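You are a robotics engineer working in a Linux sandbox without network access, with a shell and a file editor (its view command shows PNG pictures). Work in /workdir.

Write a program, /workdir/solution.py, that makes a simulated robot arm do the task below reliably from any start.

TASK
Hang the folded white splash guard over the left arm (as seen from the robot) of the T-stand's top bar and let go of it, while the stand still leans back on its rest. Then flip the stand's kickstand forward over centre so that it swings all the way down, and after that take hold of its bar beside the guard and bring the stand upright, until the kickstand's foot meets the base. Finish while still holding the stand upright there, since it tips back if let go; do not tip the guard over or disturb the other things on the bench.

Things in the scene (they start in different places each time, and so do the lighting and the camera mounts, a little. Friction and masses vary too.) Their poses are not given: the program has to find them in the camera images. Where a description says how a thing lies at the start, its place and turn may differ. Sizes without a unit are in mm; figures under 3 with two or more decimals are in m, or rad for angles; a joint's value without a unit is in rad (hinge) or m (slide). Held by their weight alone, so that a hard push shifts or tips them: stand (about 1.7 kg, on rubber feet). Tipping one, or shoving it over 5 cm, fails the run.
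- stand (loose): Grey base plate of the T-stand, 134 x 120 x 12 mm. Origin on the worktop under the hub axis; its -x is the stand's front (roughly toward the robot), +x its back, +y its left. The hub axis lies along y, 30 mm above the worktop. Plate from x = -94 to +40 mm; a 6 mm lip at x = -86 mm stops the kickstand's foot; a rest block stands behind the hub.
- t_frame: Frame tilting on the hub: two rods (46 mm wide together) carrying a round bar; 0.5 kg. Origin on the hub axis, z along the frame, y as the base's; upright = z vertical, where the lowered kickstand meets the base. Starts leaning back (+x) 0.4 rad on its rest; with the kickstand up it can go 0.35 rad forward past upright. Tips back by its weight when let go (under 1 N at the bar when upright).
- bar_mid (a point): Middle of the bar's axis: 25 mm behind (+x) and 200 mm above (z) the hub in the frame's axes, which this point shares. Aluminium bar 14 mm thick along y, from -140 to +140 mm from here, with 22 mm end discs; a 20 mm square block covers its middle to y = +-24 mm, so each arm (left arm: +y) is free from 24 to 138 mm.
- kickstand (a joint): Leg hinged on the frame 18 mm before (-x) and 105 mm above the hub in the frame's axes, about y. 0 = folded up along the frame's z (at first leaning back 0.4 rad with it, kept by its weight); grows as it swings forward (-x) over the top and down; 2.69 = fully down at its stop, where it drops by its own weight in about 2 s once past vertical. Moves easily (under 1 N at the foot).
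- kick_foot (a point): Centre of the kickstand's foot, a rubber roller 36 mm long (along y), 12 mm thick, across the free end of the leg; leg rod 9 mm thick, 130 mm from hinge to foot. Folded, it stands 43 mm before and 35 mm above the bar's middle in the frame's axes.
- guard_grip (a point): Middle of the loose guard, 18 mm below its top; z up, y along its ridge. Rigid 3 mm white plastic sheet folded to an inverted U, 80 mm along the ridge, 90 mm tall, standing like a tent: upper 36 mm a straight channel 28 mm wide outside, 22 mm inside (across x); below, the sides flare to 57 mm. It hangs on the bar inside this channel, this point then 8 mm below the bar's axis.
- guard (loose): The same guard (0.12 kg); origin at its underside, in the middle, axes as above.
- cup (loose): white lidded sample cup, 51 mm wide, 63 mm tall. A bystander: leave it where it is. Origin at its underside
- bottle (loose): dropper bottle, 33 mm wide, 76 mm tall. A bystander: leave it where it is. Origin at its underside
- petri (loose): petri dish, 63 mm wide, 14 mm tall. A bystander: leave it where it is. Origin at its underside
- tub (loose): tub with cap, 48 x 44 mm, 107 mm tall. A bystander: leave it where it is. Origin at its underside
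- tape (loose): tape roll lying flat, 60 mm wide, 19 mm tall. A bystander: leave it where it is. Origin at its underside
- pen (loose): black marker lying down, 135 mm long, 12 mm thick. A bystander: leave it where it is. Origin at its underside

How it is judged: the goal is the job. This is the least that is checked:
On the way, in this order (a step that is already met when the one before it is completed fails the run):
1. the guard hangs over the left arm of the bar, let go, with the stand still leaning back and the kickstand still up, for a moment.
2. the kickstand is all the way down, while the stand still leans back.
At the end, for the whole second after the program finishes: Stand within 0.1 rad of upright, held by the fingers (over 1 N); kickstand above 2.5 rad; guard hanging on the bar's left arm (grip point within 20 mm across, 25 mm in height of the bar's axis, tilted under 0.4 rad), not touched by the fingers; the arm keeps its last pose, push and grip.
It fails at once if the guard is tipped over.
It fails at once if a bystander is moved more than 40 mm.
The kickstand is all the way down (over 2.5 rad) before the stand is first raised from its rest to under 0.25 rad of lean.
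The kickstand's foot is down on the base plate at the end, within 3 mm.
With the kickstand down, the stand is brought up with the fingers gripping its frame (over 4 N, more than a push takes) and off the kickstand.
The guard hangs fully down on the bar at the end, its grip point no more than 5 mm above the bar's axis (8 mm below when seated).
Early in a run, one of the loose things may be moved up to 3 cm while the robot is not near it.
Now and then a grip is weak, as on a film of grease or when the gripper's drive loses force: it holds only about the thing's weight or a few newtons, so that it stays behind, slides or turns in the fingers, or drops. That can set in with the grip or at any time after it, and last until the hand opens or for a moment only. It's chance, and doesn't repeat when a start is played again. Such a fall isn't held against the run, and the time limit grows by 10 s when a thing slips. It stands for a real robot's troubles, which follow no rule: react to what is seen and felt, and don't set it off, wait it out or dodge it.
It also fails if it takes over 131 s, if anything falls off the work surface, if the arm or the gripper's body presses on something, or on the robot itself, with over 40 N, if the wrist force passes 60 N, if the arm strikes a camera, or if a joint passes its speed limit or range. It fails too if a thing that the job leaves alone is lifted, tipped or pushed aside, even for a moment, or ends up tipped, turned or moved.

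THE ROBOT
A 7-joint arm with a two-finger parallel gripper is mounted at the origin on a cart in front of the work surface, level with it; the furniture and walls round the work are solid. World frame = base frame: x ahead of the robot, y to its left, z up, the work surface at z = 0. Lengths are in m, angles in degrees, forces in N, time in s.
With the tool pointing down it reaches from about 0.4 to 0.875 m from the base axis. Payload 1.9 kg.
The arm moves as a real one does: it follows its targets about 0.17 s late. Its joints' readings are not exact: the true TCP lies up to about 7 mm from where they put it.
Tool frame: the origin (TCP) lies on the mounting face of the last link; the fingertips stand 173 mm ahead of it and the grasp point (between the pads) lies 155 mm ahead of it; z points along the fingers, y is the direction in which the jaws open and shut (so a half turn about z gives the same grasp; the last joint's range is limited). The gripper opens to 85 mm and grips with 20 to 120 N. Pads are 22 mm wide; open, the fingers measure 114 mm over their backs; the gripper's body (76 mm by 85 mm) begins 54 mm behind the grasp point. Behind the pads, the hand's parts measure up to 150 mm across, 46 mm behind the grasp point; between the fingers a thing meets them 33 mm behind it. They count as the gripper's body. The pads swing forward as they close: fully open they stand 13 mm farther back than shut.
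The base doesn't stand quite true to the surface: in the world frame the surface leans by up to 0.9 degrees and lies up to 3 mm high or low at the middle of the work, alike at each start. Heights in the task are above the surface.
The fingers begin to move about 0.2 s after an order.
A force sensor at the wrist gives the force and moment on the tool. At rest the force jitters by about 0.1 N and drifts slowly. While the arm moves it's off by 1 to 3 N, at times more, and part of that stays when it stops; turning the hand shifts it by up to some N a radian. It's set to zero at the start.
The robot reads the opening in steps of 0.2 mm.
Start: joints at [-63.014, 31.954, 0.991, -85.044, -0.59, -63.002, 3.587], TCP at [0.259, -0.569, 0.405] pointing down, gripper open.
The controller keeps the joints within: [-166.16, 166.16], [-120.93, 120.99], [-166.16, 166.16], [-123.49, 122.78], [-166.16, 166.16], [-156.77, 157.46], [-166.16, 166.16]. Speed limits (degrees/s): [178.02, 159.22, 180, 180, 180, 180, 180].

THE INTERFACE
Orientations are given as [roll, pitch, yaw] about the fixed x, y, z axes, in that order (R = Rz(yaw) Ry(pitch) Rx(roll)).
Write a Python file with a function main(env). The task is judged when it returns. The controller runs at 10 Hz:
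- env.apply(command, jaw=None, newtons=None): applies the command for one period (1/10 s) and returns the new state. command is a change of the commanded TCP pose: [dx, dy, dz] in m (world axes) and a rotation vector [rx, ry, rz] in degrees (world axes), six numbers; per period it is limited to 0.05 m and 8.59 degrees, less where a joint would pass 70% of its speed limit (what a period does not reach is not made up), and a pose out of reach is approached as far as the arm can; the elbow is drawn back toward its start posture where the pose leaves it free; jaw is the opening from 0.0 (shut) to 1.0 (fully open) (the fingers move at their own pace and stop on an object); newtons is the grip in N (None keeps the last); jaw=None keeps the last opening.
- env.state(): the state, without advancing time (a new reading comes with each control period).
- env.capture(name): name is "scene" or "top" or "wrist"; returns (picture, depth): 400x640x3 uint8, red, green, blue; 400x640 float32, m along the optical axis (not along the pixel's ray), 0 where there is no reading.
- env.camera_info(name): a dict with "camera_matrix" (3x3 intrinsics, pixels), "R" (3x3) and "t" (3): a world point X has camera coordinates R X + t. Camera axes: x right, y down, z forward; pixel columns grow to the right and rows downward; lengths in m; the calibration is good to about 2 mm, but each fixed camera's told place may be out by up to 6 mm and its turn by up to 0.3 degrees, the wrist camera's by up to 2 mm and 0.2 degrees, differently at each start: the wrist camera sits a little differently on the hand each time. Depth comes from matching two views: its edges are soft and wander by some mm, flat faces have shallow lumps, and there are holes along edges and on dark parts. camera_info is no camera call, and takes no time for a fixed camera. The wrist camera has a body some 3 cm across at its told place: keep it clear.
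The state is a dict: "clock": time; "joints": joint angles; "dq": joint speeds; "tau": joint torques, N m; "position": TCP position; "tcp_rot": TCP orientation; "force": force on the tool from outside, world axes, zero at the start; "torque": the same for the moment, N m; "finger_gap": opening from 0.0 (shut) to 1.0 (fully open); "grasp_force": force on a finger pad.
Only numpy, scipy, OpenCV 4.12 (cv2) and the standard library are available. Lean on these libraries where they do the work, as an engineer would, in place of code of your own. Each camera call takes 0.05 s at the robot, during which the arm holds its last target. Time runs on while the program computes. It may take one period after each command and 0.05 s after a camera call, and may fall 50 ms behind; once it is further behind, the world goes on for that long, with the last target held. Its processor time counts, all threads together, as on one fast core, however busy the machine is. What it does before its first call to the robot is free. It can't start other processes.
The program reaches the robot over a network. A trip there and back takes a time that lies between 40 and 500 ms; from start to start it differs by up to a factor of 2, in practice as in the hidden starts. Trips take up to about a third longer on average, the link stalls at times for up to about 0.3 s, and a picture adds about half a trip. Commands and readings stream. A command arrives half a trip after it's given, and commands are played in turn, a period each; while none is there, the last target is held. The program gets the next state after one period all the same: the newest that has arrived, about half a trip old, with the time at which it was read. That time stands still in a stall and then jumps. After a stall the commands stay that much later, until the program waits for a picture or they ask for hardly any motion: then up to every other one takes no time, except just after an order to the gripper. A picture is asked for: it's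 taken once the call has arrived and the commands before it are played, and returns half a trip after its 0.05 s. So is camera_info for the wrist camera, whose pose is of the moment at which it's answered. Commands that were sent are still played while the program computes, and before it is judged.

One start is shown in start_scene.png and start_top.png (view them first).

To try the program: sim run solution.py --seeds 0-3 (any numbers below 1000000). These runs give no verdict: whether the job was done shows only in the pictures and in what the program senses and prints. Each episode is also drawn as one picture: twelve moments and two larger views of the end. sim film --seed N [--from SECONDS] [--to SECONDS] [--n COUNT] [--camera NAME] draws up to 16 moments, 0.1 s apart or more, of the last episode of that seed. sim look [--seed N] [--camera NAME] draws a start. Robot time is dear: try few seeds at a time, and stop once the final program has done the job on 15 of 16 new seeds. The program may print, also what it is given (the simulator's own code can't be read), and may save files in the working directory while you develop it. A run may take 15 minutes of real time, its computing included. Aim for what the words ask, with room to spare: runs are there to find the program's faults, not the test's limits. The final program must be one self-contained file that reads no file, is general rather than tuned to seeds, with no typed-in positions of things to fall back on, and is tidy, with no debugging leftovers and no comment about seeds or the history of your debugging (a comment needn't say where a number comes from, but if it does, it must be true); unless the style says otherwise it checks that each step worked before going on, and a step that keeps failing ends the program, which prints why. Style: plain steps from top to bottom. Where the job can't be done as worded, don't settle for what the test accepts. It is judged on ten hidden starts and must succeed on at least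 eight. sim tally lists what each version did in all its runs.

View /workdir/start_scene.png

View /workdir/start_top.png

```bash
cd /workdir; ls -la; sim --help; sim run --help; sim film --help; sim look --help; nproc; python3 -c "import matplotlib; print(matplotlib.__version__)"; python3 --version
```

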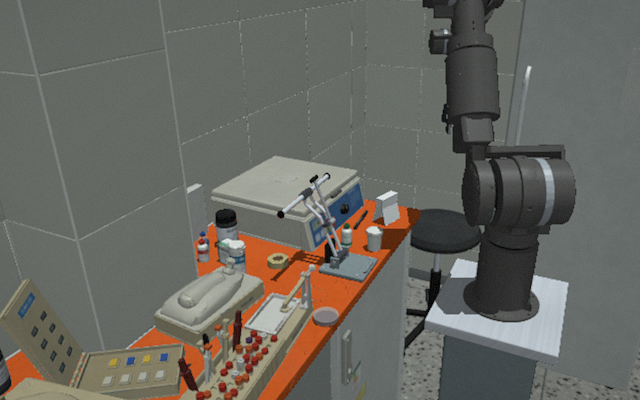

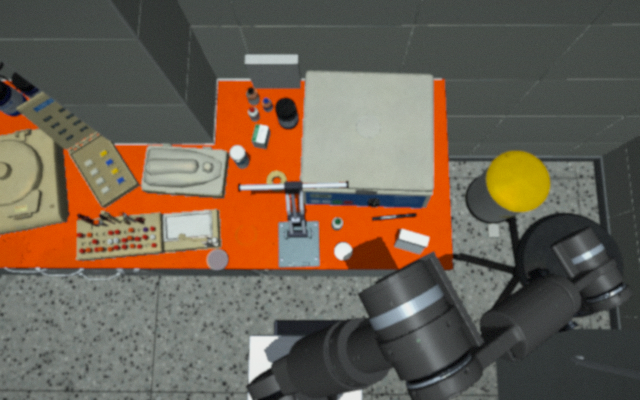

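```text
total 792
drwxr-xr-x  3 agent agent   4096 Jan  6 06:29 .
drwxr-xr-x 23 root  root    4096 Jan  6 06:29 ..
drwxr-xr-x  2 agent agent   4096 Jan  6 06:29 pics
-rw-r--r--  1 agent agent 406650 Jan  1  1970 start_scene.png
-rw-r--r--  1 agent agent 387222 Jan  1  1970 start_top.png
usage: sim [-h] {run,look,film,tally} ...

positional arguments:
  {run,look,film,tally}

options:
  -h, --help            show this help message and exit
usage: sim run [-h] [--seeds SEEDS] [--film] program

positional arguments:
  program

options:
  -h, --help     show this help message and exit
  --seeds SEEDS
  --film
usage: sim film [-h] [--seed SEED] [--from START] [--to STOP] [--n N]
                [--camera CAMERA]

options:
  -h, --help       show this help message and exit
  --seed SEED
  --from START
  --to STOP
  --n N
  --camera CAMERA
usage: sim look [-h] [--seed SEED] [--camera CAMERA]

options:
  -h, --help       show this help message and exit
  --seed SEED
  --camera CAMERA
4
Python 3.13.15
Traceback (most recent call last):
  File "<string>", line 1, in <module>
    import matplotlib; print(matplotlib.__version__)
    ^^^^^^^^^^^^^^^^^
ModuleNotFoundError: No module named 'matplotlib'
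```

```bash
cd /workdir; mkdir -p d; cat > probe.py <<'E'
import numpy as np, pickle, time
def main(env):
    s=env.state(); print(s)
    out={'state':s}
    for n in ('top','scene','wrist'):
        out[n]=(*env.capture(n),env.camera_info(n)); print(n,out[n][2],env.state()['clock'])
    import glob
    pickle.dump(out,open('d/start_%d.pkl'%time.time_ns(),'wb'))
E
sim run probe.py --seeds 0-3; ls d pics; sim tally
```

```text
seed 0: ran (2.56 s)
  peaks (forces smoothed over 0.04 s; joint_speed as a share of its limit): {'wrist_N': 0.03, 'joint_speed': 0.0}
  printed:
    {'clock': 0.0, 'joints': array([-63.01404993,  32.02142125,   0.99675312, -85.0742757 ,
            -0.58477878, -63.00266393,   3.58687113]), 'dq': array([-0.03629368, -0.0105153 , -0.04313971,  0.0111397 ,  0.03204781,
            0.04649126, -0.01409877]), 'tau': array([ 5.70387889e-04, -5.05380786e+01, -2.44772829e+00,  1.97870719e+01,
           -7.35850951e-01,  8.13234708e-03,  4.47858465e-02]), 'position': array([ 0.25932812, -0.56860606,  0.40380331]), 'tcp_rot': array([-1.79997970e+02,  9.35266449e-02, -6.54885909e+01]), 'force': array([0., 0., 0.]), 'torque': array([-0.00150987, -0.00097664, -0.00227108]), 'grasp_force': 0.0, 'finger_gap': 1.0007259953161591}
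    top {'camera_matrix': array([[498.66493443,   0.        , 320.29855296],
           [  0.        , 498.66493443, 203.25178999],
           [  0.        ,   0.        ,   1.        ]]), 'R': array([[ 2.57424986e-03, -9.99996199e-01, -9.87845847e-04],
           [-9.81383469e-01, -2.33662494e-03, -1.92044338e-01],
           [ 1.92041300e-01,  1.46382570e-03, -9.81385753e-01]]), 't': array([-0.03909682,  0.54747898,  1.37594474])} 0.2583
    scene {'camera_matrix': array([[520.44450863,   0.        , 325.9359422 ],
           [  0.        , 520.44450863, 199.0418673 ],
           [  0.        ,   0.        ,   1.        ]]), 'R': array([[-0.90175171, -0.43173907, -0.02110044],
           [-0.15724591,  0.37311931, -0.91436082],
           [ 0.40263827, -0.82120847, -0.40435018]]), 't': array([0.41581936, 0.24734354, 1.29885799])} 0.6
    wrist {'camera_matrix': array([[385.54633581,   0.        , 313.81412401],
           [  0.        , 385.54633581, 194.69170132],
           [  0.        ,   0.        ,   1.        ]]), 'R': array([[-9.09873594e-01, -4.14885368e-01, -4.16693912e-04],
           [-3.98541567e-01,  8.73750451e-01,  2.78791622e-01],
           [-1.15302478e-01,  2.53831205e-01, -9.60351528e-01]]), 't': array([-0.00331246,  0.56338347,  0.55245233])} 1.1583
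seed 1: ran (3.02 s)
  peaks (forces smoothed over 0.04 s; joint_speed as a share of its limit): {'wrist_N': 0.03, 'joint_speed': 0.0}
  printed:
    {'clock': 0.0, 'joints': array([-63.01395708,  32.02150634,   0.99662363, -85.07436812,
            -0.58475255, -63.00241835,   3.58668761]), 'dq': array([-0.03120952,  0.00239665,  0.02319307,  0.04121736,  0.03641209,
            0.02010048, -0.00413796]), 'tau': array([ 7.10784304e-03, -5.04894338e+01, -2.42434293e+00,  1.98449782e+01,
           -6.92518714e-01,  2.68153871e-02,  4.40241986e-02]), 'position': array([ 0.25932816, -0.56860612,  0.40380193]), 'tcp_rot': array([-1.79998008e+02,  9.34573018e-02, -6.54884355e+01]), 'force': array([0., 0., 0.]), 'torque': array([ 0.00224112, -0.00512759,  0.00151705]), 'grasp_force': 0.0, 'finger_gap': 1.0007259953161591}
    top {'camera_matrix': array([[498.66493443,   0.        , 320.29855296],
           [  0.        , 498.66493443, 203.25178999],
           [  0.        ,   0.        ,   1.        ]]), 'R': array([[-1.90315245e-02, -9.99818879e-01,  1.05887799e-04],
           [-9.85615192e-01,  1.87433693e-02, -1.67962434e-01],
           [ 1.67930028e-01, -3.30094580e-03, -9.85793391e-01]]), 't': array([-0.04545747,  0.51362787,  1.38430628])} 0.3417
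    scene {'camera_matrix': array([[520.44450863,   0.        , 325.9359422 ],
           [  0.        , 520.44450863, 199.0418673 ],
           [  0.        ,   0.        ,   1.        ]]), 'R': array([[-0.88719899, -0.46138002, -0.00253563],
           [-0.18624398,  0.36315036, -0.91292661],
           [ 0.42212691, -0.80947532, -0.40811588]]), 't': array([0.46033867, 0.25336837, 1.2994411 ])} 0.8083
    wrist {'camera_matrix': array([[385.54633581,   0.        , 313.81412401],
           [  0.        , 385.54633581, 194.69170132],
           [  0.        ,   0.        ,   1.        ]]), 'R': array([[-9.09873610e-01, -4.14885334e-01, -4.16685552e-04],
           [-3.98541502e-01,  8.73750401e-01,  2.78791872e-01],
           [-1.15302580e-01,  2.53831433e-01, -9.60351456e-01]]), 't': array([-0.00331357,  0.56338315,  0.55245244])} 1.5833
seed 2: ran (2.95 s)
  peaks (forces smoothed over 0.04 s; joint_speed as a share of its limit): {'wrist_N': 0.03, 'joint_speed': 0.0}
  printed:
    {'clock': 0.0, 'joints': array([-63.01383211,  32.02150952,   0.99668335, -85.07428436,
            -0.58485357, -63.00234386,   3.58674949]), 'dq': array([ 0.02014749,  0.01626861,  0.00649018, -0.01420717,  0.03212011,
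            0.00236031, -0.01488526]), 'tau': array([-3.07184280e-04, -5.05340842e+01, -2.49704654e+00,  1.97865413e+01,
           -7.22524169e-01,  1.14338055e-02, -7.83127673e-03]), 'position': array([ 0.25933002, -0.56860617,  0.40380243]), 'tcp_rot': array([-1.79998057e+02,  9.32982548e-02, -6.54882766e+01]), 'force': array([0., 0., 0.]), 'torque': array([ 0.00056442,  0.00294461, -0.00160375]), 'grasp_force': 0.0, 'finger_gap': 1.0007259953161591}
    top {'camera_matrix': array([[498.66493443,   0.        , 320.29855296],
           [  0.        , 498.66493443, 203.25178999],
           [  0.        ,   0.        ,   1.        ]]), 'R': array([[-0.02898635, -0.99951147, -0.01168839],
           [-0.98189031,  0.03066157, -0.18695262],
           [ 0.18721967,  0.00605764, -0.98229939]]), 't': array([-0.03328873,  0.53303505,  1.40542582])} 0.3083
    scene {'camera_matrix': array([[520.44450863,   0.        , 325.9359422 ],
           [  0.        , 520.44450863, 199.0418673 ],
           [  0.        ,   0.        ,   1.        ]]), 'R': array([[-0.8902983 , -0.45535534,  0.00452269],
           [-0.19077903,  0.36395102, -0.91167045],
           [ 0.41348797, -0.81252149, -0.41089723]]), 't': array([0.42053044, 0.25930403, 1.30017969])} 0.7833
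    wrist {'camera_matrix': array([[385.54633581,   0.        , 313.81412401],
           [  0.        , 385.54633581, 194.69170132],
           [  0.        ,   0.        ,   1.        ]]), 'R': array([[-9.09873646e-01, -4.14885254e-01, -4.16597297e-04],
           [-3.98541433e-01,  8.73750512e-01,  2.78791621e-01],
           [-1.15302530e-01,  2.53831180e-01, -9.60351529e-01]]), 't': array([-0.00331485,  0.56338386,  0.5524525 ])} 1.5167
seed 3: ran (2.82 s)
  peaks (forces smoothed over 0.04 s; joint_speed as a share of its limit): {'wrist_N': 0.03, 'joint_speed': 0.0}
  printed:
    {'clock': 0.0, 'joints': array([-63.01392216,  32.02149282,   0.99659061, -85.07429491,
            -0.58462759, -63.00246727,   3.58677876]), 'dq': array([ 0.00199914,  0.02313046, -0.02120679, -0.00611211,  0.01527577,
           -0.02744494, -0.01941926]), 'tau': array([ 4.90800434e-02, -5.05133112e+01, -2.47164959e+00,  1.97421162e+01,
           -7.23788847e-01,  3.96685116e-02,  5.41765920e-02]), 'position': array([ 0.25932859, -0.56860609,  0.40380246]), 'tcp_rot': array([-1.79997913e+02,  9.34257422e-02, -6.54885771e+01]), 'force': array([0., 0., 0.]), 'torque': array([-0.00149156, -0.00207354, -0.00317081]), 'grasp_force': 0.0, 'finger_gap': 1.0007259953161591}
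    top {'camera_matrix': array([[498.66493443,   0.        , 320.29855296],
           [  0.        , 498.66493443, 203.25178999],
           [  0.        ,   0.        ,   1.        ]]), 'R': array([[-0.01233584, -0.99988868, -0.00839405],
           [-0.98451168,  0.01361349, -0.17478968],
           [ 0.17488449,  0.00610787, -0.98457001]]), 't': array([-0.042767  ,  0.52882543,  1.40426095])} 0.3083
    scene {'camera_matrix': array([[520.44450863,   0.        , 325.9359422 ],
           [  0.        , 520.44450863, 199.0418673 ],
           [  0.        ,   0.        ,   1.        ]]), 'R': array([[-0.88580045, -0.46351921,  0.0225278 ],
           [-0.20517043,  0.34762118, -0.91491235],
           [ 0.41624831, -0.81505181, -0.40302343]]), 't': array([0.43040441, 0.28080907, 1.30460029])} 0.7167
    wrist {'camera_matrix': array([[385.54633581,   0.        , 313.81412401],
           [  0.        , 385.54633581, 194.69170132],
           [  0.        ,   0.        ,   1.        ]]), 'R': array([[-9.09873617e-01, -4.14885318e-01, -4.16680612e-04],
           [-3.98541531e-01,  8.73750509e-01,  2.78791494e-01],
           [-1.15302422e-01,  2.53831089e-01, -9.60351566e-01]]), 't': array([-0.00331306,  0.56338337,  0.55245232])} 1.3917
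4 run
d:
start_1799217010598559067.pkl
start_1799217011064479270.pkl
start_1799217011116479686.pkl
start_1799217011121088826.pkl

pics:
version 1, probe.py: 4 runs, on seeds 0-3; peak wrist force 0 N, highest fall 0 mm, largest shift of a thing to be left alone 0 mm
The program as it stands hasn't run.
```

```bash
cd /workdir; cat > viz.py <<'E'
import numpy as np, cv2, pickle, glob
def cloud(c):
    rgb,d,info=c
    K=info['camera_matrix']; v,u=np.mgrid[:400,:640]
    P=np.stack([(u-K[0,2])/K[0,0]*d,(v-K[1,2])/K[1,1]*d,d],-1)
    return (P-info['t'])@info['R']
def cm(z,lo,hi,ok):
    im=cv2.applyColorMap(np.clip((z-lo)/(hi-lo)*255,0,255).astype(np.uint8),cv2.COLORMAP_TURBO); im[~ok]=0; return im
E
python3 -c "
from viz import *
rows=[]
for f in sorted(glob.glob('d/start*')):
    o=pickle.load(open(f,'rb')); c=o['top']; W=cloud(c)
    a=np.hstack([c[0][100:300,170:490,::-1],cm(W[...,2],-.02,.28,c[1]>0)[100:300,170:490]])
    rows.append(cv2.resize(a,None,fx=2.4,fy=2.4,interpolation=cv2.INTER_NEAREST))
cv2.imwrite('a.png',np.vstack(rows))
c=o['wrist'];s=o['scene']
cv2.imwrite('b.png',np.vstack([np.hstack([c[0][...,::-1],cm(c[1],0,.8,c[1]>0)]),np.hstack([s[0][...,::-1],cm(cloud(s)[...,2],-.02,.28,s[1]>0)])]))
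from scipy.spatial.transform import Rotation as Ro
st=o['state'];R=Ro.from_euler('xyz',st['tcp_rot'],degrees=True).as_matrix();i=c[2]
print(R.T@(-i['R'].T@i['t']-st['position']),R.T@i['R'].T)
for n in('top','scene'): i=o[n][2];print(-i['R'].T@i['t'])
"
```

View /workdir/a.png

View /workdir/b.png

```text
[0.07016302 0.00352224 0.03020759] [[ 7.12636731e-06 -9.60804311e-01 -2.77227479e-01]
 [ 9.99999927e-01  1.12936332e-04 -3.65704540e-04]
 [ 3.82679553e-04 -2.77227456e-01  9.60804242e-01]]
[ 0.25929366 -0.05812973  1.47981214]
[-0.11374135  1.15354075  0.76873812]
```

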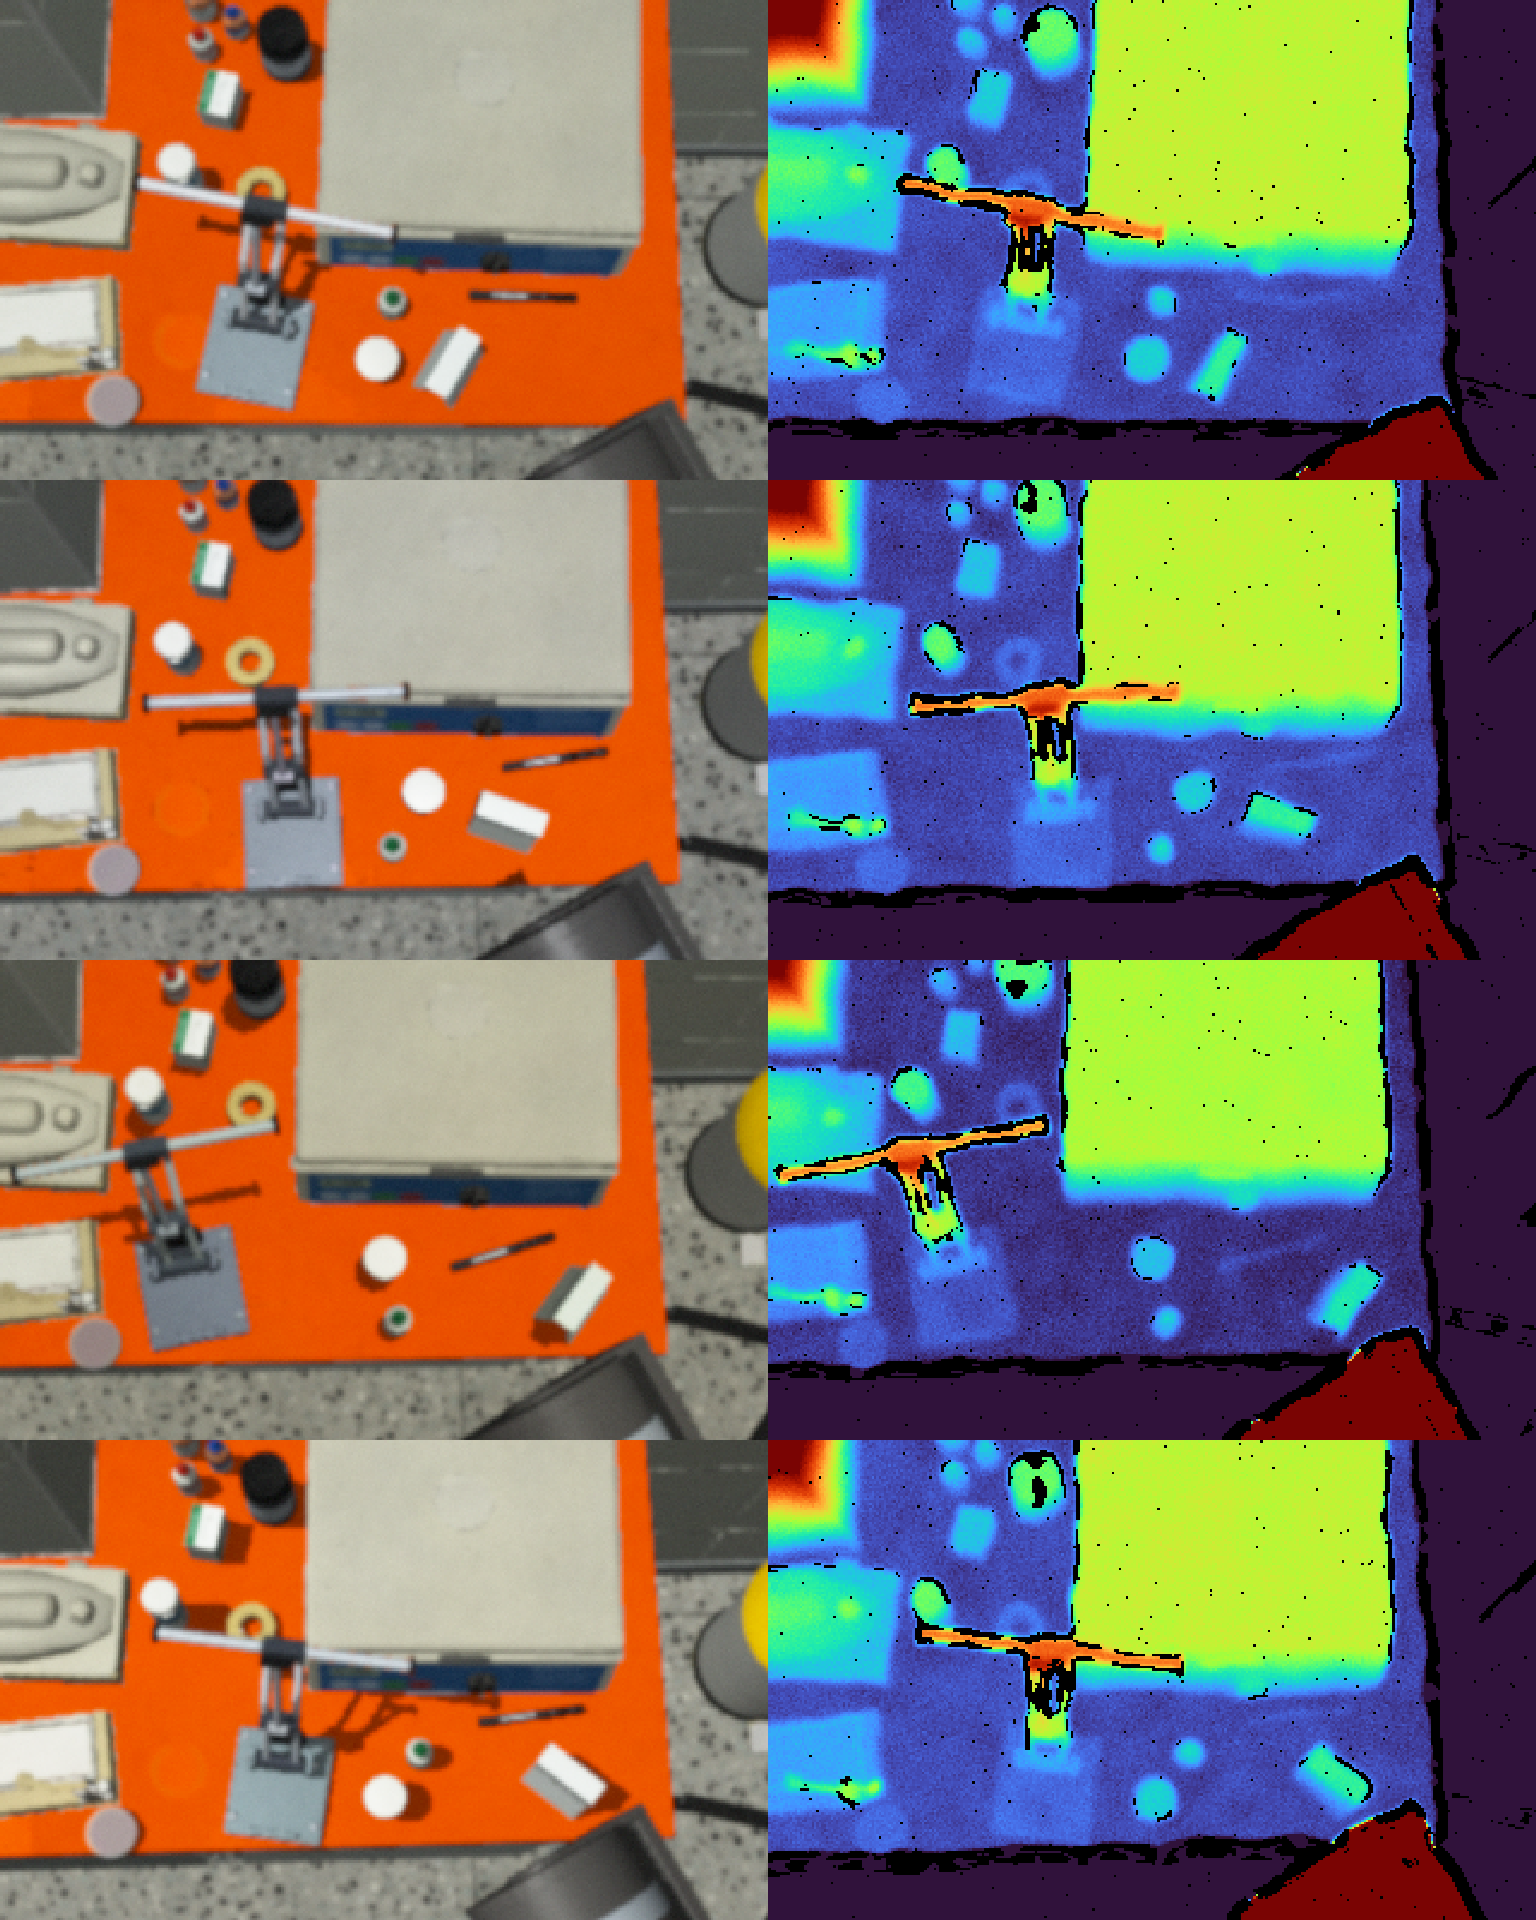

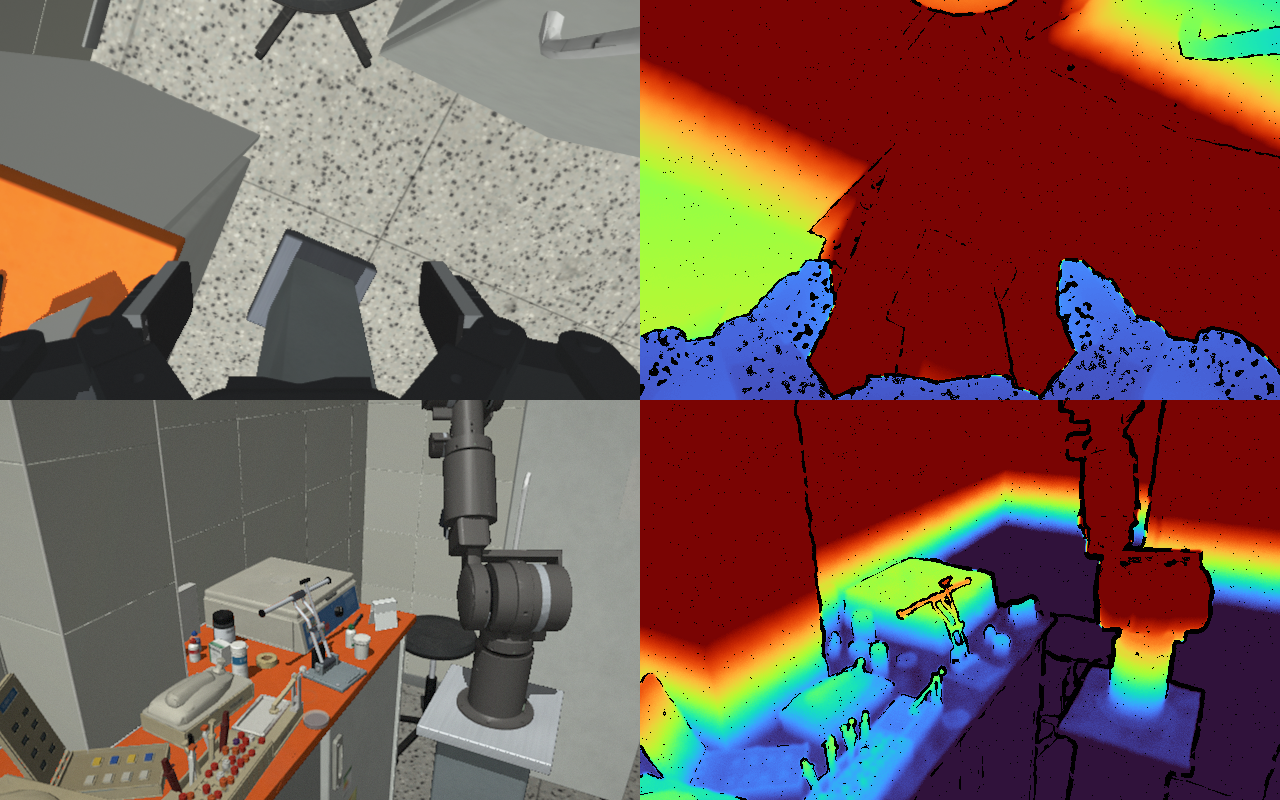

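```bash
cd /workdir; for s in $(seq 4 23); do sim look --seed $s --camera top; done | tail -3; ls pics
```

```text
picture: /workdir/pics/look_18.png
picture: /workdir/pics/look_19.png
picture: /workdir/pics/look_20.png
look_1.png
look_10.png
look_11.png
look_12.png
look_13.png
look_14.png
look_15.png
look_16.png
look_17.png
look_18.png
look_19.png
look_2.png
look_20.png
look_3.png
look_4.png
look_5.png
look_6.png
look_7.png
look_8.png
look_9.png
```

```bash
cd /workdir; python3 -c "
import cv2,numpy as np
ims=[cv2.imread(f'pics/look_{i}.png') for i in range(1,21)];print(ims[0].shape)
ims=[cv2.resize(cv2.resize(i,(640,400))[120:300,170:480],None,fx=1.5,fy=1.5) for i in ims]
cv2.imwrite('a.png',np.vstack([np.hstack(ims[i:i+4]) for i in range(0,20,4)]))"
```

View /workdir/a.png

```text
(400, 640, 3)
```

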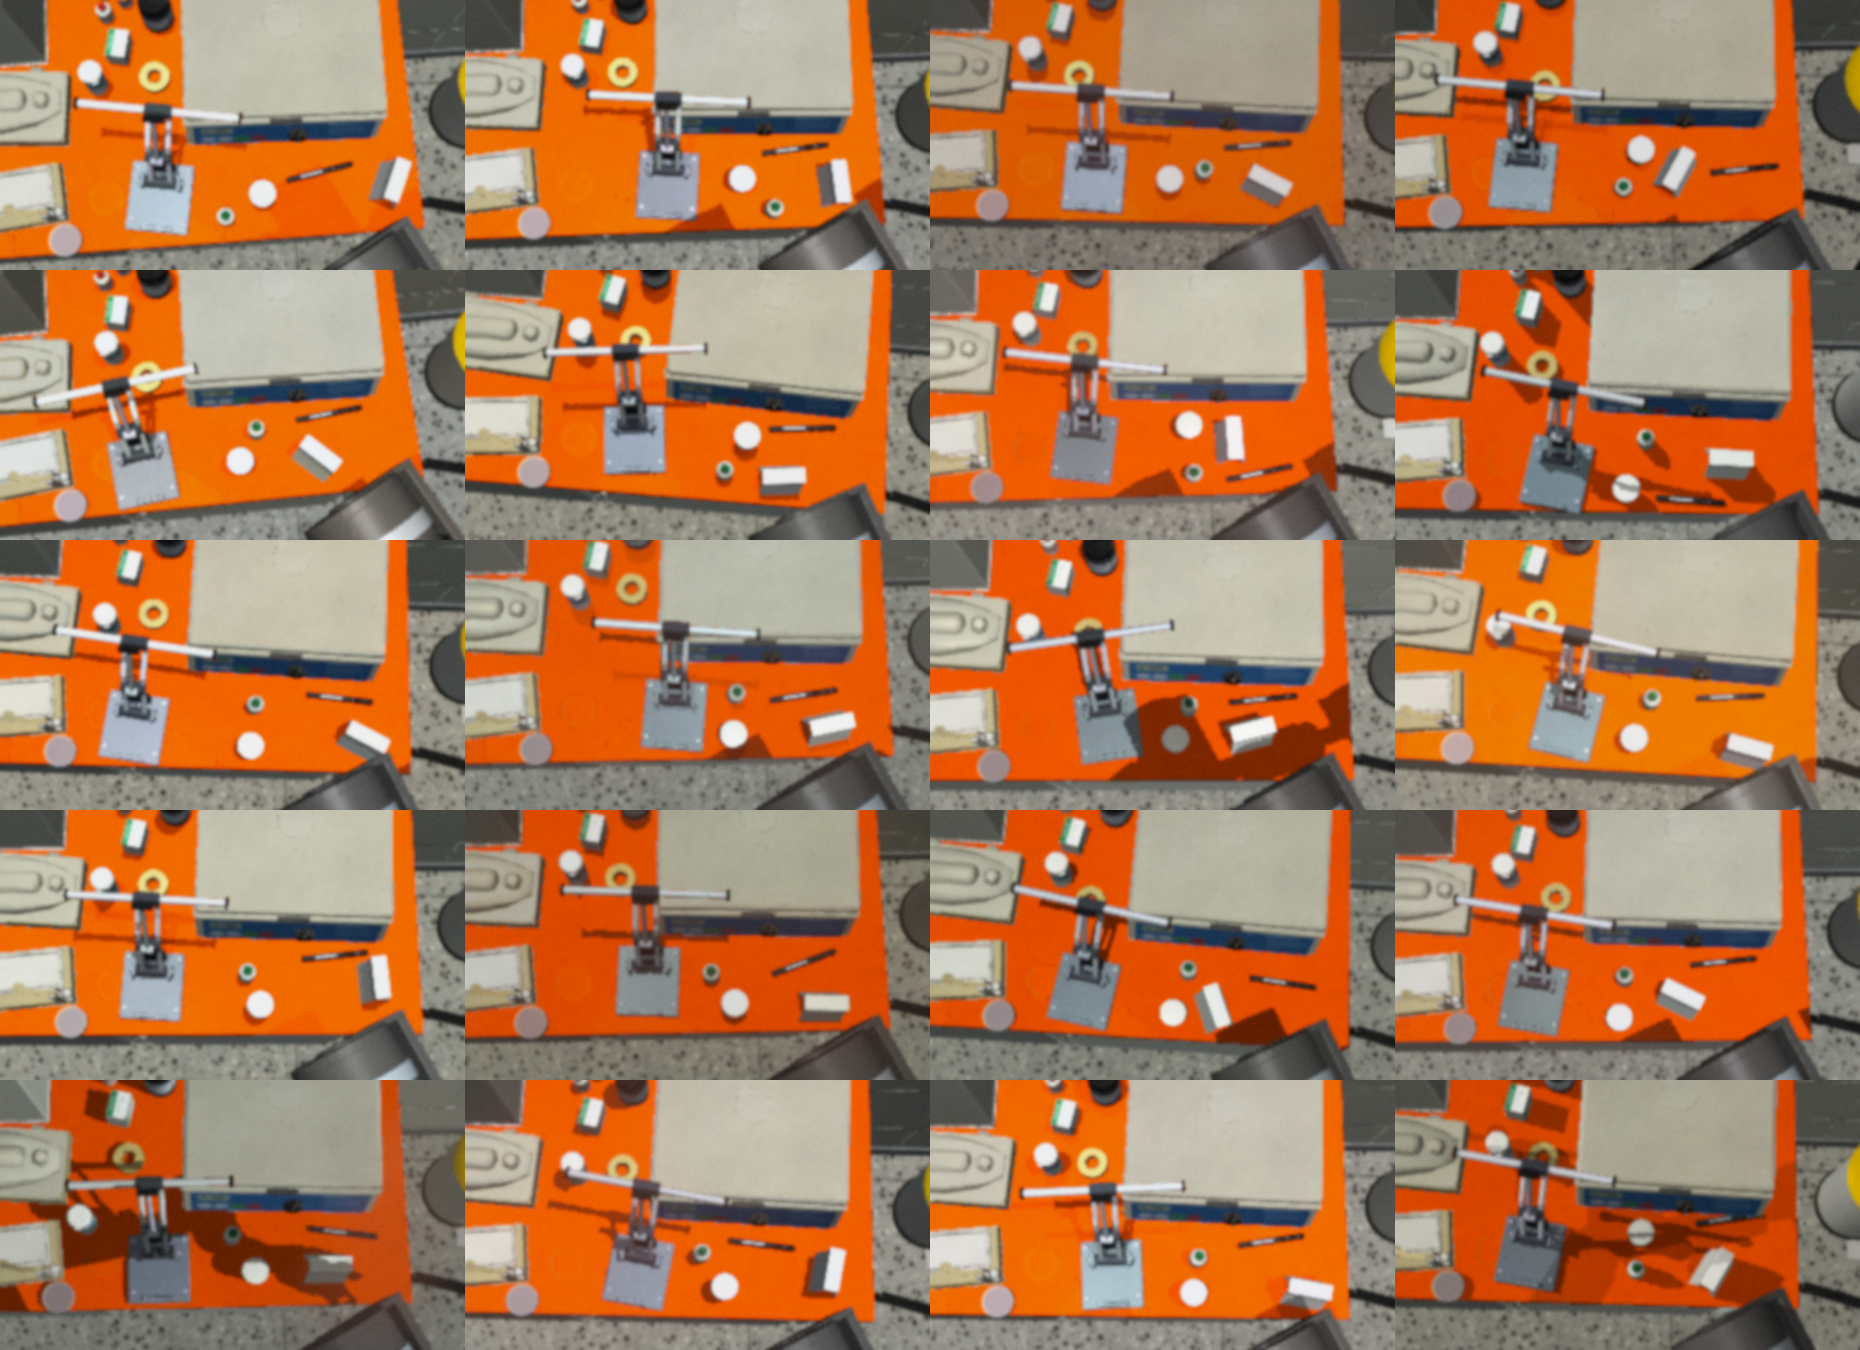

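```bash
cd /workdir; cat > lib0.py <<'E'
import numpy as np, cv2
from scipy.spatial.transform import Rotation as Rot
from scipy import ndimage
GRASP=0.155
def cloud(c):
    rgb,d,info=c
    K=info['camera_matrix']; v,u=np.mgrid[:400,:640]
    P=np.stack([(u-K[0,2])/K[0,0]*d,(v-K[1,2])/K[1,1]*d,d],-1)
    return (P-info['t'])@info['R']
def blobs(W,mask,close=3):
    m=cv2.morphologyEx(mask.astype(np.uint8),cv2.MORPH_CLOSE,np.ones((close,close),np.uint8))
    lab,n=ndimage.label(m)
    for i,s in enumerate(ndimage.find_objects(lab)):
        k=(lab[s]==i+1)&mask[s]
        if k.sum()>30: yield s,k
def rect(P):
    c,(a,b),ang=cv2.minAreaRect((P[:,:2]*1000).astype(np.float32))
    ang=np.radians(ang)
    if a<b: a,b,ang=b,a,ang+np.pi/2
    return np.array(c)/1000,a/1000,b/1000,ang
def coarse(c,verbose=False):
    W=cloud(c); ok=c[1]>0; r=np.hypot(W[...,0],W[...,1])
    ok&=(r>.35)&(r<.9)&(W[...,0]>.3)
    P=W[ok&(abs(W[...,2])<.025)][::5]; k=np.ones(len(P),bool); A=np.c_[P[:,:2],np.ones(len(P))]
    for tol in (.012,.008,.005,.004,.003):
        pl=np.linalg.lstsq(A[k],P[k,2],rcond=None)[0]; k=abs(A@pl-P[:,2])<tol
    h=W[...,2]-W[...,:2]@pl[:2]-pl[2]
    if verbose: print('plane',pl)
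    G=[];B=[]
    for s,k in blobs(W,ok&(h>.068)):
        P=W[s][k]; c0,a,b,ang=rect(P); top=np.percentile(h[s][k],80); col=np.median(c[0][s][k],0)
        if verbose: print('g',c0.round(3),round(a,3),round(b,3),round(top,3),col)
        G.append((abs(a-.08)+abs(b-.03)+2*abs(top-.09),c0,ang))
    for s,k in blobs(W,ok&(h>.185)&(h<.3)):
        P=W[s][k]; c0,a,b,ang=rect(P); top=np.median(h[s][k])
        if verbose: print('b',c0.round(3),round(a,3),round(b,3),round(top,3))
        P=P[(abs((P[:,:2]-c0)@[np.cos(ang),np.sin(ang)])>.04)]
        if len(P)>20:
            c0,a,b,ang=rect(P); B.append((abs(a-.28)+abs(b-.015)+2*abs(top-.21),c0,ang))
    return min(G,key=lambda x:x[0]),min(B,key=lambda x:x[0]),pl
def down(yaw): return Rot.from_euler('xyz',[np.pi,0,yaw])
class Arm:
    def __init__(s,env):
        s.env=env; s.st=env.state(); s.p=s.st['position'].copy(); s.R=Rot.from_euler('xyz',s.st['tcp_rot'],degrees=True); s.log=[]
    def step(s,p,R,**k):
        s.st=s.env.apply(np.r_[p-s.p,(R*s.R.inv()).as_rotvec(degrees=True)],**k); s.p=p; s.R=R; s.log.append((p,R.as_rotvec(),s.st))
    def wait(s,t,**k):
        for _ in range(round(t*10)): s.step(s.p,s.R,**k)
    def move(s,g,R,v=.2,w=60,**k):
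        g0=s.p+s.R.apply([0,0,GRASP]); R0=s.R; rv=(R*R0.inv()).as_rotvec(); g=np.array(g)
        n=int(max(np.linalg.norm(g-g0)/v,np.degrees(np.linalg.norm(rv))/w,.2)*15)+1
        for i in range(1,n+1):
            u=.5-.5*np.cos(np.pi*i/n); Ri=Rot.from_rotvec(rv*u)*R0
            s.step(g0+(g-g0)*u-Ri.apply([0,0,GRASP]),Ri,**k)
E
python3 -c "
from lib0 import *;import pickle,glob
for f in sorted(glob.glob('d/start*')): print(coarse(pickle.load(open(f,'rb'))['top'],True))"
(cat lib0.py; cat <<'E'
import pickle
def main(env):
    a=Arm(env); out={}
    def snap(n,cam='wrist'):
        a.wait(.7); c=(*env.capture(cam),env.camera_info(cam)); a.wait(.1); out[n]=(c,a.st)
        print(n,round(a.st['clock'],1),((a.st['position']-a.p)*1e3).round(1),(Rot.from_euler('xyz',a.st['tcp_rot'],degrees=True)*a.R.inv()).as_rotvec(degrees=True).round(2),a.st['joints'].round(),a.st['force'].round(1))
    snap('top','top')
    G,B,pl=coarse(out['top'][0]); print(G,B,pl)
    gy=(G[2]+np.radians(150))%np.pi-np.radians(150); by=B[2]%np.pi-np.pi
    a.move([*G[1],.25],down(gy)); snap('g1')
    a.move([*G[1],.14],down(gy)); snap('g2')
    a.move([*G[1],.33],down(gy))
    ey=-np.array([np.cos(by),np.sin(by)])
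    a.move([*(B[1]+ey*.08),.33],down(by)); snap('b1')
    a.move([*(B[1]+ey*.03),.33],down(by)); snap('b2')
    a.move([*(B[1]+ey*.08),.28],down(by)); snap('b3')
    a.move([*(B[1]),.33],down(by+np.pi/2)); snap('b4')
    a.move([*(B[1]-ey*.03),.33],down(by+np.pi)); snap('b5')
    a.move([*(B[1]-[.15,0]),.3],Rot.from_euler('y',-.6)*down(by+np.pi/2)); snap('b6')
    out['log']=a.log
    pickle.dump(out,open('d/x_%d.pkl'%(G[1][1]*-1000),'wb'))
E
) > probe.py; sim run probe.py --seeds 0-1; ls d
```

```text
plane [-0.00567009  0.00406502  0.00622636]
g [0.742 0.381] 0.275 0.113 0.666 [81. 84. 77.]
g [ 0.709 -0.083] 0.57 0.375 0.145 [183. 183. 166.]
g [0.803 0.055] 0.073 0.058 0.108 [26. 27. 26.]
g [0.631 0.363] 0.218 0.116 0.1 [173. 173. 156.]
g [0.494 0.721] 0.107 0.051 0.084 [164. 155. 115.]
g [0.5   0.076] 0.047 0.047 0.139 [96.5 93.  93. ]
g [0.475 0.602] 0.087 0.039 0.107 [89. 65. 41.]
g [0.485 0.52 ] 0.039 0.024 0.116 [149.  96.  79.]
g [0.481 0.473] 0.035 0.019 0.107 [87. 57. 45.]
g [ 0.409 -0.144] 0.075 0.025 0.09 [230. 235. 233.]
g [ 0.359 -0.624] 0.303 0.087 0.589 [75. 75. 73.]
g [0.42  0.301] 0.113 0.03 0.109 [181. 172. 137.]
g [ 0.31  -0.216] 0.064 0.021 0.745 [63. 63. 61.]
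g [ 0.322 -0.605] 0.153 0.024 0.341 [21.  23.  25.5]
b [0.743 0.382] 0.272 0.11 0.248
b [0.552 0.07 ] 0.283 0.048 0.203
((np.float64(0.01064109178169205), array([ 0.40872714, -0.14389932]), np.float64(2.665981843726823)), (np.float64(0.01643052340658254), array([0.56473547, 0.06745515]), np.float64(1.3801058701038984)), array([-0.00567009,  0.00406502,  0.00622636]))
plane [-7.24574756e-03 -2.83977549e-05  5.85643762e-03]
g [0.735 0.386] 0.295 0.12 0.671 [74. 76. 72.]
g [ 0.668 -0.092] 0.573 0.453 0.146 [185. 185. 172.]
g [0.801 0.058] 0.082 0.058 0.109 [28. 28. 27.]
g [0.627 0.36 ] 0.211 0.12 0.101 [172. 173. 159.]
g [0.628 0.177] 0.053 0.036 0.107 [234. 235. 233.]
g [0.488 0.72 ] 0.123 0.06 0.085 [167. 156. 119.]
g [0.477 0.591] 0.089 0.039 0.104 [90.5 71.  48. ]
g [0.473 0.512] 0.031 0.023 0.115 [132.5 108.   80. ]
g [ 0.353 -0.643] 0.33 0.088 0.589 [77. 77. 77.]
g [ 0.418 -0.225] 0.072 0.03 0.091 [240. 243. 242.]
g [0.414 0.293] 0.12 0.023 0.107 [173.  163.5 138. ]
g [ 0.311 -0.29 ] 0.191 0.019 0.733 [60. 60. 59.]
g [ 0.315 -0.595] 0.117 0.029 0.34 [16. 18. 20.]
b [0.735 0.385] 0.286 0.117 0.246
b [0.531 0.039] 0.287 0.041 0.203
b [ 0.315 -0.574] 0.067 0.022 0.275
((np.float64(0.009509428271644457), array([ 0.41823587, -0.22454541]), np.float64(1.2083030844959601)), (np.float64(0.026034400630157096), array([0.54118921, 0.04016629]), np.float64(1.6113700895061474)), array([-7.24574756e-03, -2.83977549e-05,  5.85643762e-03]))
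plane [-0.00085858  0.00735074 -0.00528574]
g [0.735 0.39 ] 0.283 0.116 0.645 [73. 75. 66.]
g [0.897 0.048] 0.035 0.002 0.154 [80. 80. 75.]
g [ 0.703 -0.17 ] 0.379 0.379 0.144 [187. 185. 161.]
g [0.802 0.07 ] 0.076 0.061 0.11 [26. 26. 23.]
g [0.573 0.266] 0.443 0.179 0.139 [172. 170. 148.]
g [0.652 0.199] 0.047 0.042 0.104 [228. 226. 212.]
g [0.484 0.729] 0.1 0.049 0.085 [163. 151. 107.]
g [0.473 0.613] 0.101 0.038 0.105 [99. 71. 45.]
g [0.472 0.52 ] 0.026 0.02 0.115 [124.  96.  73.]
g [0.468 0.477] 0.028 0.024 0.104 [94. 66. 49.]
g [ 0.348 -0.64 ] 0.341 0.1 0.591 [78. 77. 71.]
g [ 0.402 -0.308] 0.079 0.033 0.091 [224. 230. 216.]
g [0.415 0.307] 0.118 0.028 0.109 [170. 160. 123.]
g [ 0.317 -0.252] 0.123 0.017 0.728 [77. 68. 61.]
g [ 0.308 -0.547] 0.037 0.015 0.345 [28. 30. 34.]
b [0.735 0.391] 0.28 0.114 0.249
b [0.541 0.176] 0.282 0.054 0.204
((np.float64(0.0061566490629146944), array([ 0.40201135, -0.30813654]), np.float64(2.4786200055032874)), (np.float64(0.018836572699741917), array([0.55708112, 0.17923364]), np.float64(1.7501144364857406)), array([-0.00085858,  0.00735074, -0.00528574]))
plane [-0.00272088  0.00551709  0.00507904]
g [0.741 0.383] 0.274 0.113 0.677 [64. 65. 60.]
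g [ 0.703 -0.078] 0.574 0.389 0.145 [200. 199. 179.]
g [0.785 0.059] 0.064 0.06 0.107 [28. 28. 26.]
g [0.63  0.365] 0.216 0.114 0.1 [184. 183. 164.]
g [0.489 0.048] 0.052 0.049 0.139 [93.5 85.  87. ]
g [0.491 0.725] 0.1 0.048 0.084 [179.5 166.5 122.5]
g [0.475 0.601] 0.096 0.038 0.107 [99. 71. 43.]
g [0.482 0.519] 0.041 0.028 0.116 [132.  88.  62.]
g [0.48  0.475] 0.025 0.016 0.1 [89. 55. 42.]
g [ 0.349 -0.636] 0.327 0.105 0.589 [84. 84. 81.]
g [ 0.416 -0.29 ] 0.078 0.032 0.091 [237. 240. 237.]
g [0.417 0.3  ] 0.117 0.026 0.11 [197. 186. 145.]
g [ 0.331 -0.288] 0.211 0.05 0.739 [69. 63. 53.]
g [ 0.322 -0.594] 0.128 0.022 0.34 [29. 32. 35.]
b [0.742 0.384] 0.267 0.11 0.247
b [0.541 0.036] 0.284 0.045 0.205
((np.float64(0.0062466852535772235), array([ 0.41600073, -0.29010431]), np.float64(0.8964885327397139)), (np.float64(0.016029242690443424), array([0.55114142, 0.03484608]), np.float64(1.4317948973851373)), array([-0.00272088,  0.00551709,  0.00507904]))
seed 0: ran (30.18 s)
  peaks (forces smoothed over 0.04 s; joint_speed as a share of its limit): {'wrist_N': 1.09, 'joint_speed': 0.7}
  printed:
    top 1.1 [-0. -0. -0.] [0. 0. 0.] [-63.  32.   1. -85.  -1. -63.   4.] [0. 0. 0.]
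    (np.float64(0.007866066102395174), array([ 0.41024744, -0.14450777]), np.float64(2.6407061812950445)) (np.float64(0.020410943919242912), array([0.56415942, 0.06884024]), np.float64(1.3953029325483266)) [-0.00378687  0.00414601  0.00510731]
    g1 5.8 [ 0.1 -0.1  0.9] [-0.07 -0.14  0.  ] [ -16.   13.    1. -114.   -0.  -52.   14.] [-1.2 -0.1 -0.3]
    g2 8.1 [-1.   0.2  0.4] [-0.02  0.01 -0.  ] [ -12.   24.   -4. -120.    2.  -35.   11.] [-0.7  0.4 -0.1]
    b1 13.6 [0.6 0.7 0.8] [ 0.11  0.04 -0.07] [ 19.  26.  -2. -82.   1. -72. 117.] [ 0.2 -0.4 -0. ]
    b2 15.3 [-0.1 -0.1  1. ] [-0.07  0.02 -0.  ] [ 15.  24.  -3. -86.   1. -70. 112.] [ 0.5 -0.5  0. ]
    b3 17.4 [-0.3  1.5  0.3] [-0.11  0.07  0.14] [ 18.  28.  -1. -87.   0. -65. 117.] [ 0.8 -0.5 -0.1]
    b4 21.0 [-0.1 -0.   1. ] [-0.03 -0.1   0.01] [  5.  21.   8. -90.  -3. -69.  23.] [-1.7 -0.3 -0.1]
    b5 24.7 [-0.4 -0.1  0.8] [0.07 0.02 0.01] [  0.  20.  10. -91.  -4. -69. -69.] [-2.  -2.4  0.2]
    b6 28.4 [ 8.7 -2.4  0.7] [-0.8   1.37  3.42] [  83.   21.  -70. -123.   31.  -19.   -1.] [-1.7 -0.4 -0.4]
seed 1: ran (32.36 s)
  peaks (forces smoothed over 0.04 s; joint_speed as a share of its limit): {'wrist_N': 1.08, 'joint_speed': 0.67}
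  printed:
    top 1.1 [0. 0. 0.] [-0.  0.  0.] [-63.  32.   1. -85.  -1. -63.   4.] [-0.1 -0.   0. ]
    (np.float64(0.004726755057524588), array([ 0.4011279 , -0.30874911]), np.float64(2.521152951798779)) (np.float64(0.014718499496660105), array([0.55697437, 0.17817183]), np.float64(1.7521915356884343)) [-0.00228768  0.00748755 -0.00426277]
    g1 5.0 [-0.  -0.1  0.9] [-0.08 -0.11 -0.  ] [ -35.   20.    2. -104.   -1.  -55.    3.] [0.3 0.5 0.2]
    g2 7.5 [-0.7  0.4  0.4] [-0.01 -0.01 -0.  ] [ -33.   29.   -1. -110.    1.  -40.    1.] [0.7 0.6 0.2]
    b1 14.9 [ 0.  -0.1  0.9] [-0.11 -0.03 -0.  ] [ 27.  25.   3. -83.  -2. -72. 109.] [-0.3  0.3 -0.1]
    b2 16.9 [ 0.1 -0.7  1.1] [-0.09 -0.03 -0.06] [ 23.  25.   1. -85.  -1. -71. 104.] [-0.1 -0.  -0.2]
    b3 19.1 [-0.5  0.9  0.3] [-0.05  0.08  0.06] [ 28.  28.   1. -87.  -1. -65. 109.] [-0.  -0.5  0. ]
    b4 22.9 [-0.1 -0.1  1.1] [ 0.02 -0.11  0.  ] [ 15.  23.   9. -87.  -4. -70.  14.] [0.9 1.7 0.3]
    b5 26.8 [-0.3 -0.1  0.9] [0.07 0.05 0.  ] [ 10.  22.  11. -88.  -4. -70. -78.] [-1.1  2.   0.2]
    b6 30.8 [ 5.7 -1.5  0.8] [-0.56  0.85  2.15] [  96.   23.  -63. -123.    2.  -18.   25.] [-0.2  2.   0.4]
seed 0 drawn, picture: /workdir/pics/film_6_0.png
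seed 1 drawn, picture: /workdir/pics/film_6_1.png
2 run
start_1799217010598559067.pkl
start_1799217011064479270.pkl
start_1799217011116479686.pkl
start_1799217011121088826.pkl
x_144.pkl
x_308.pkl
```

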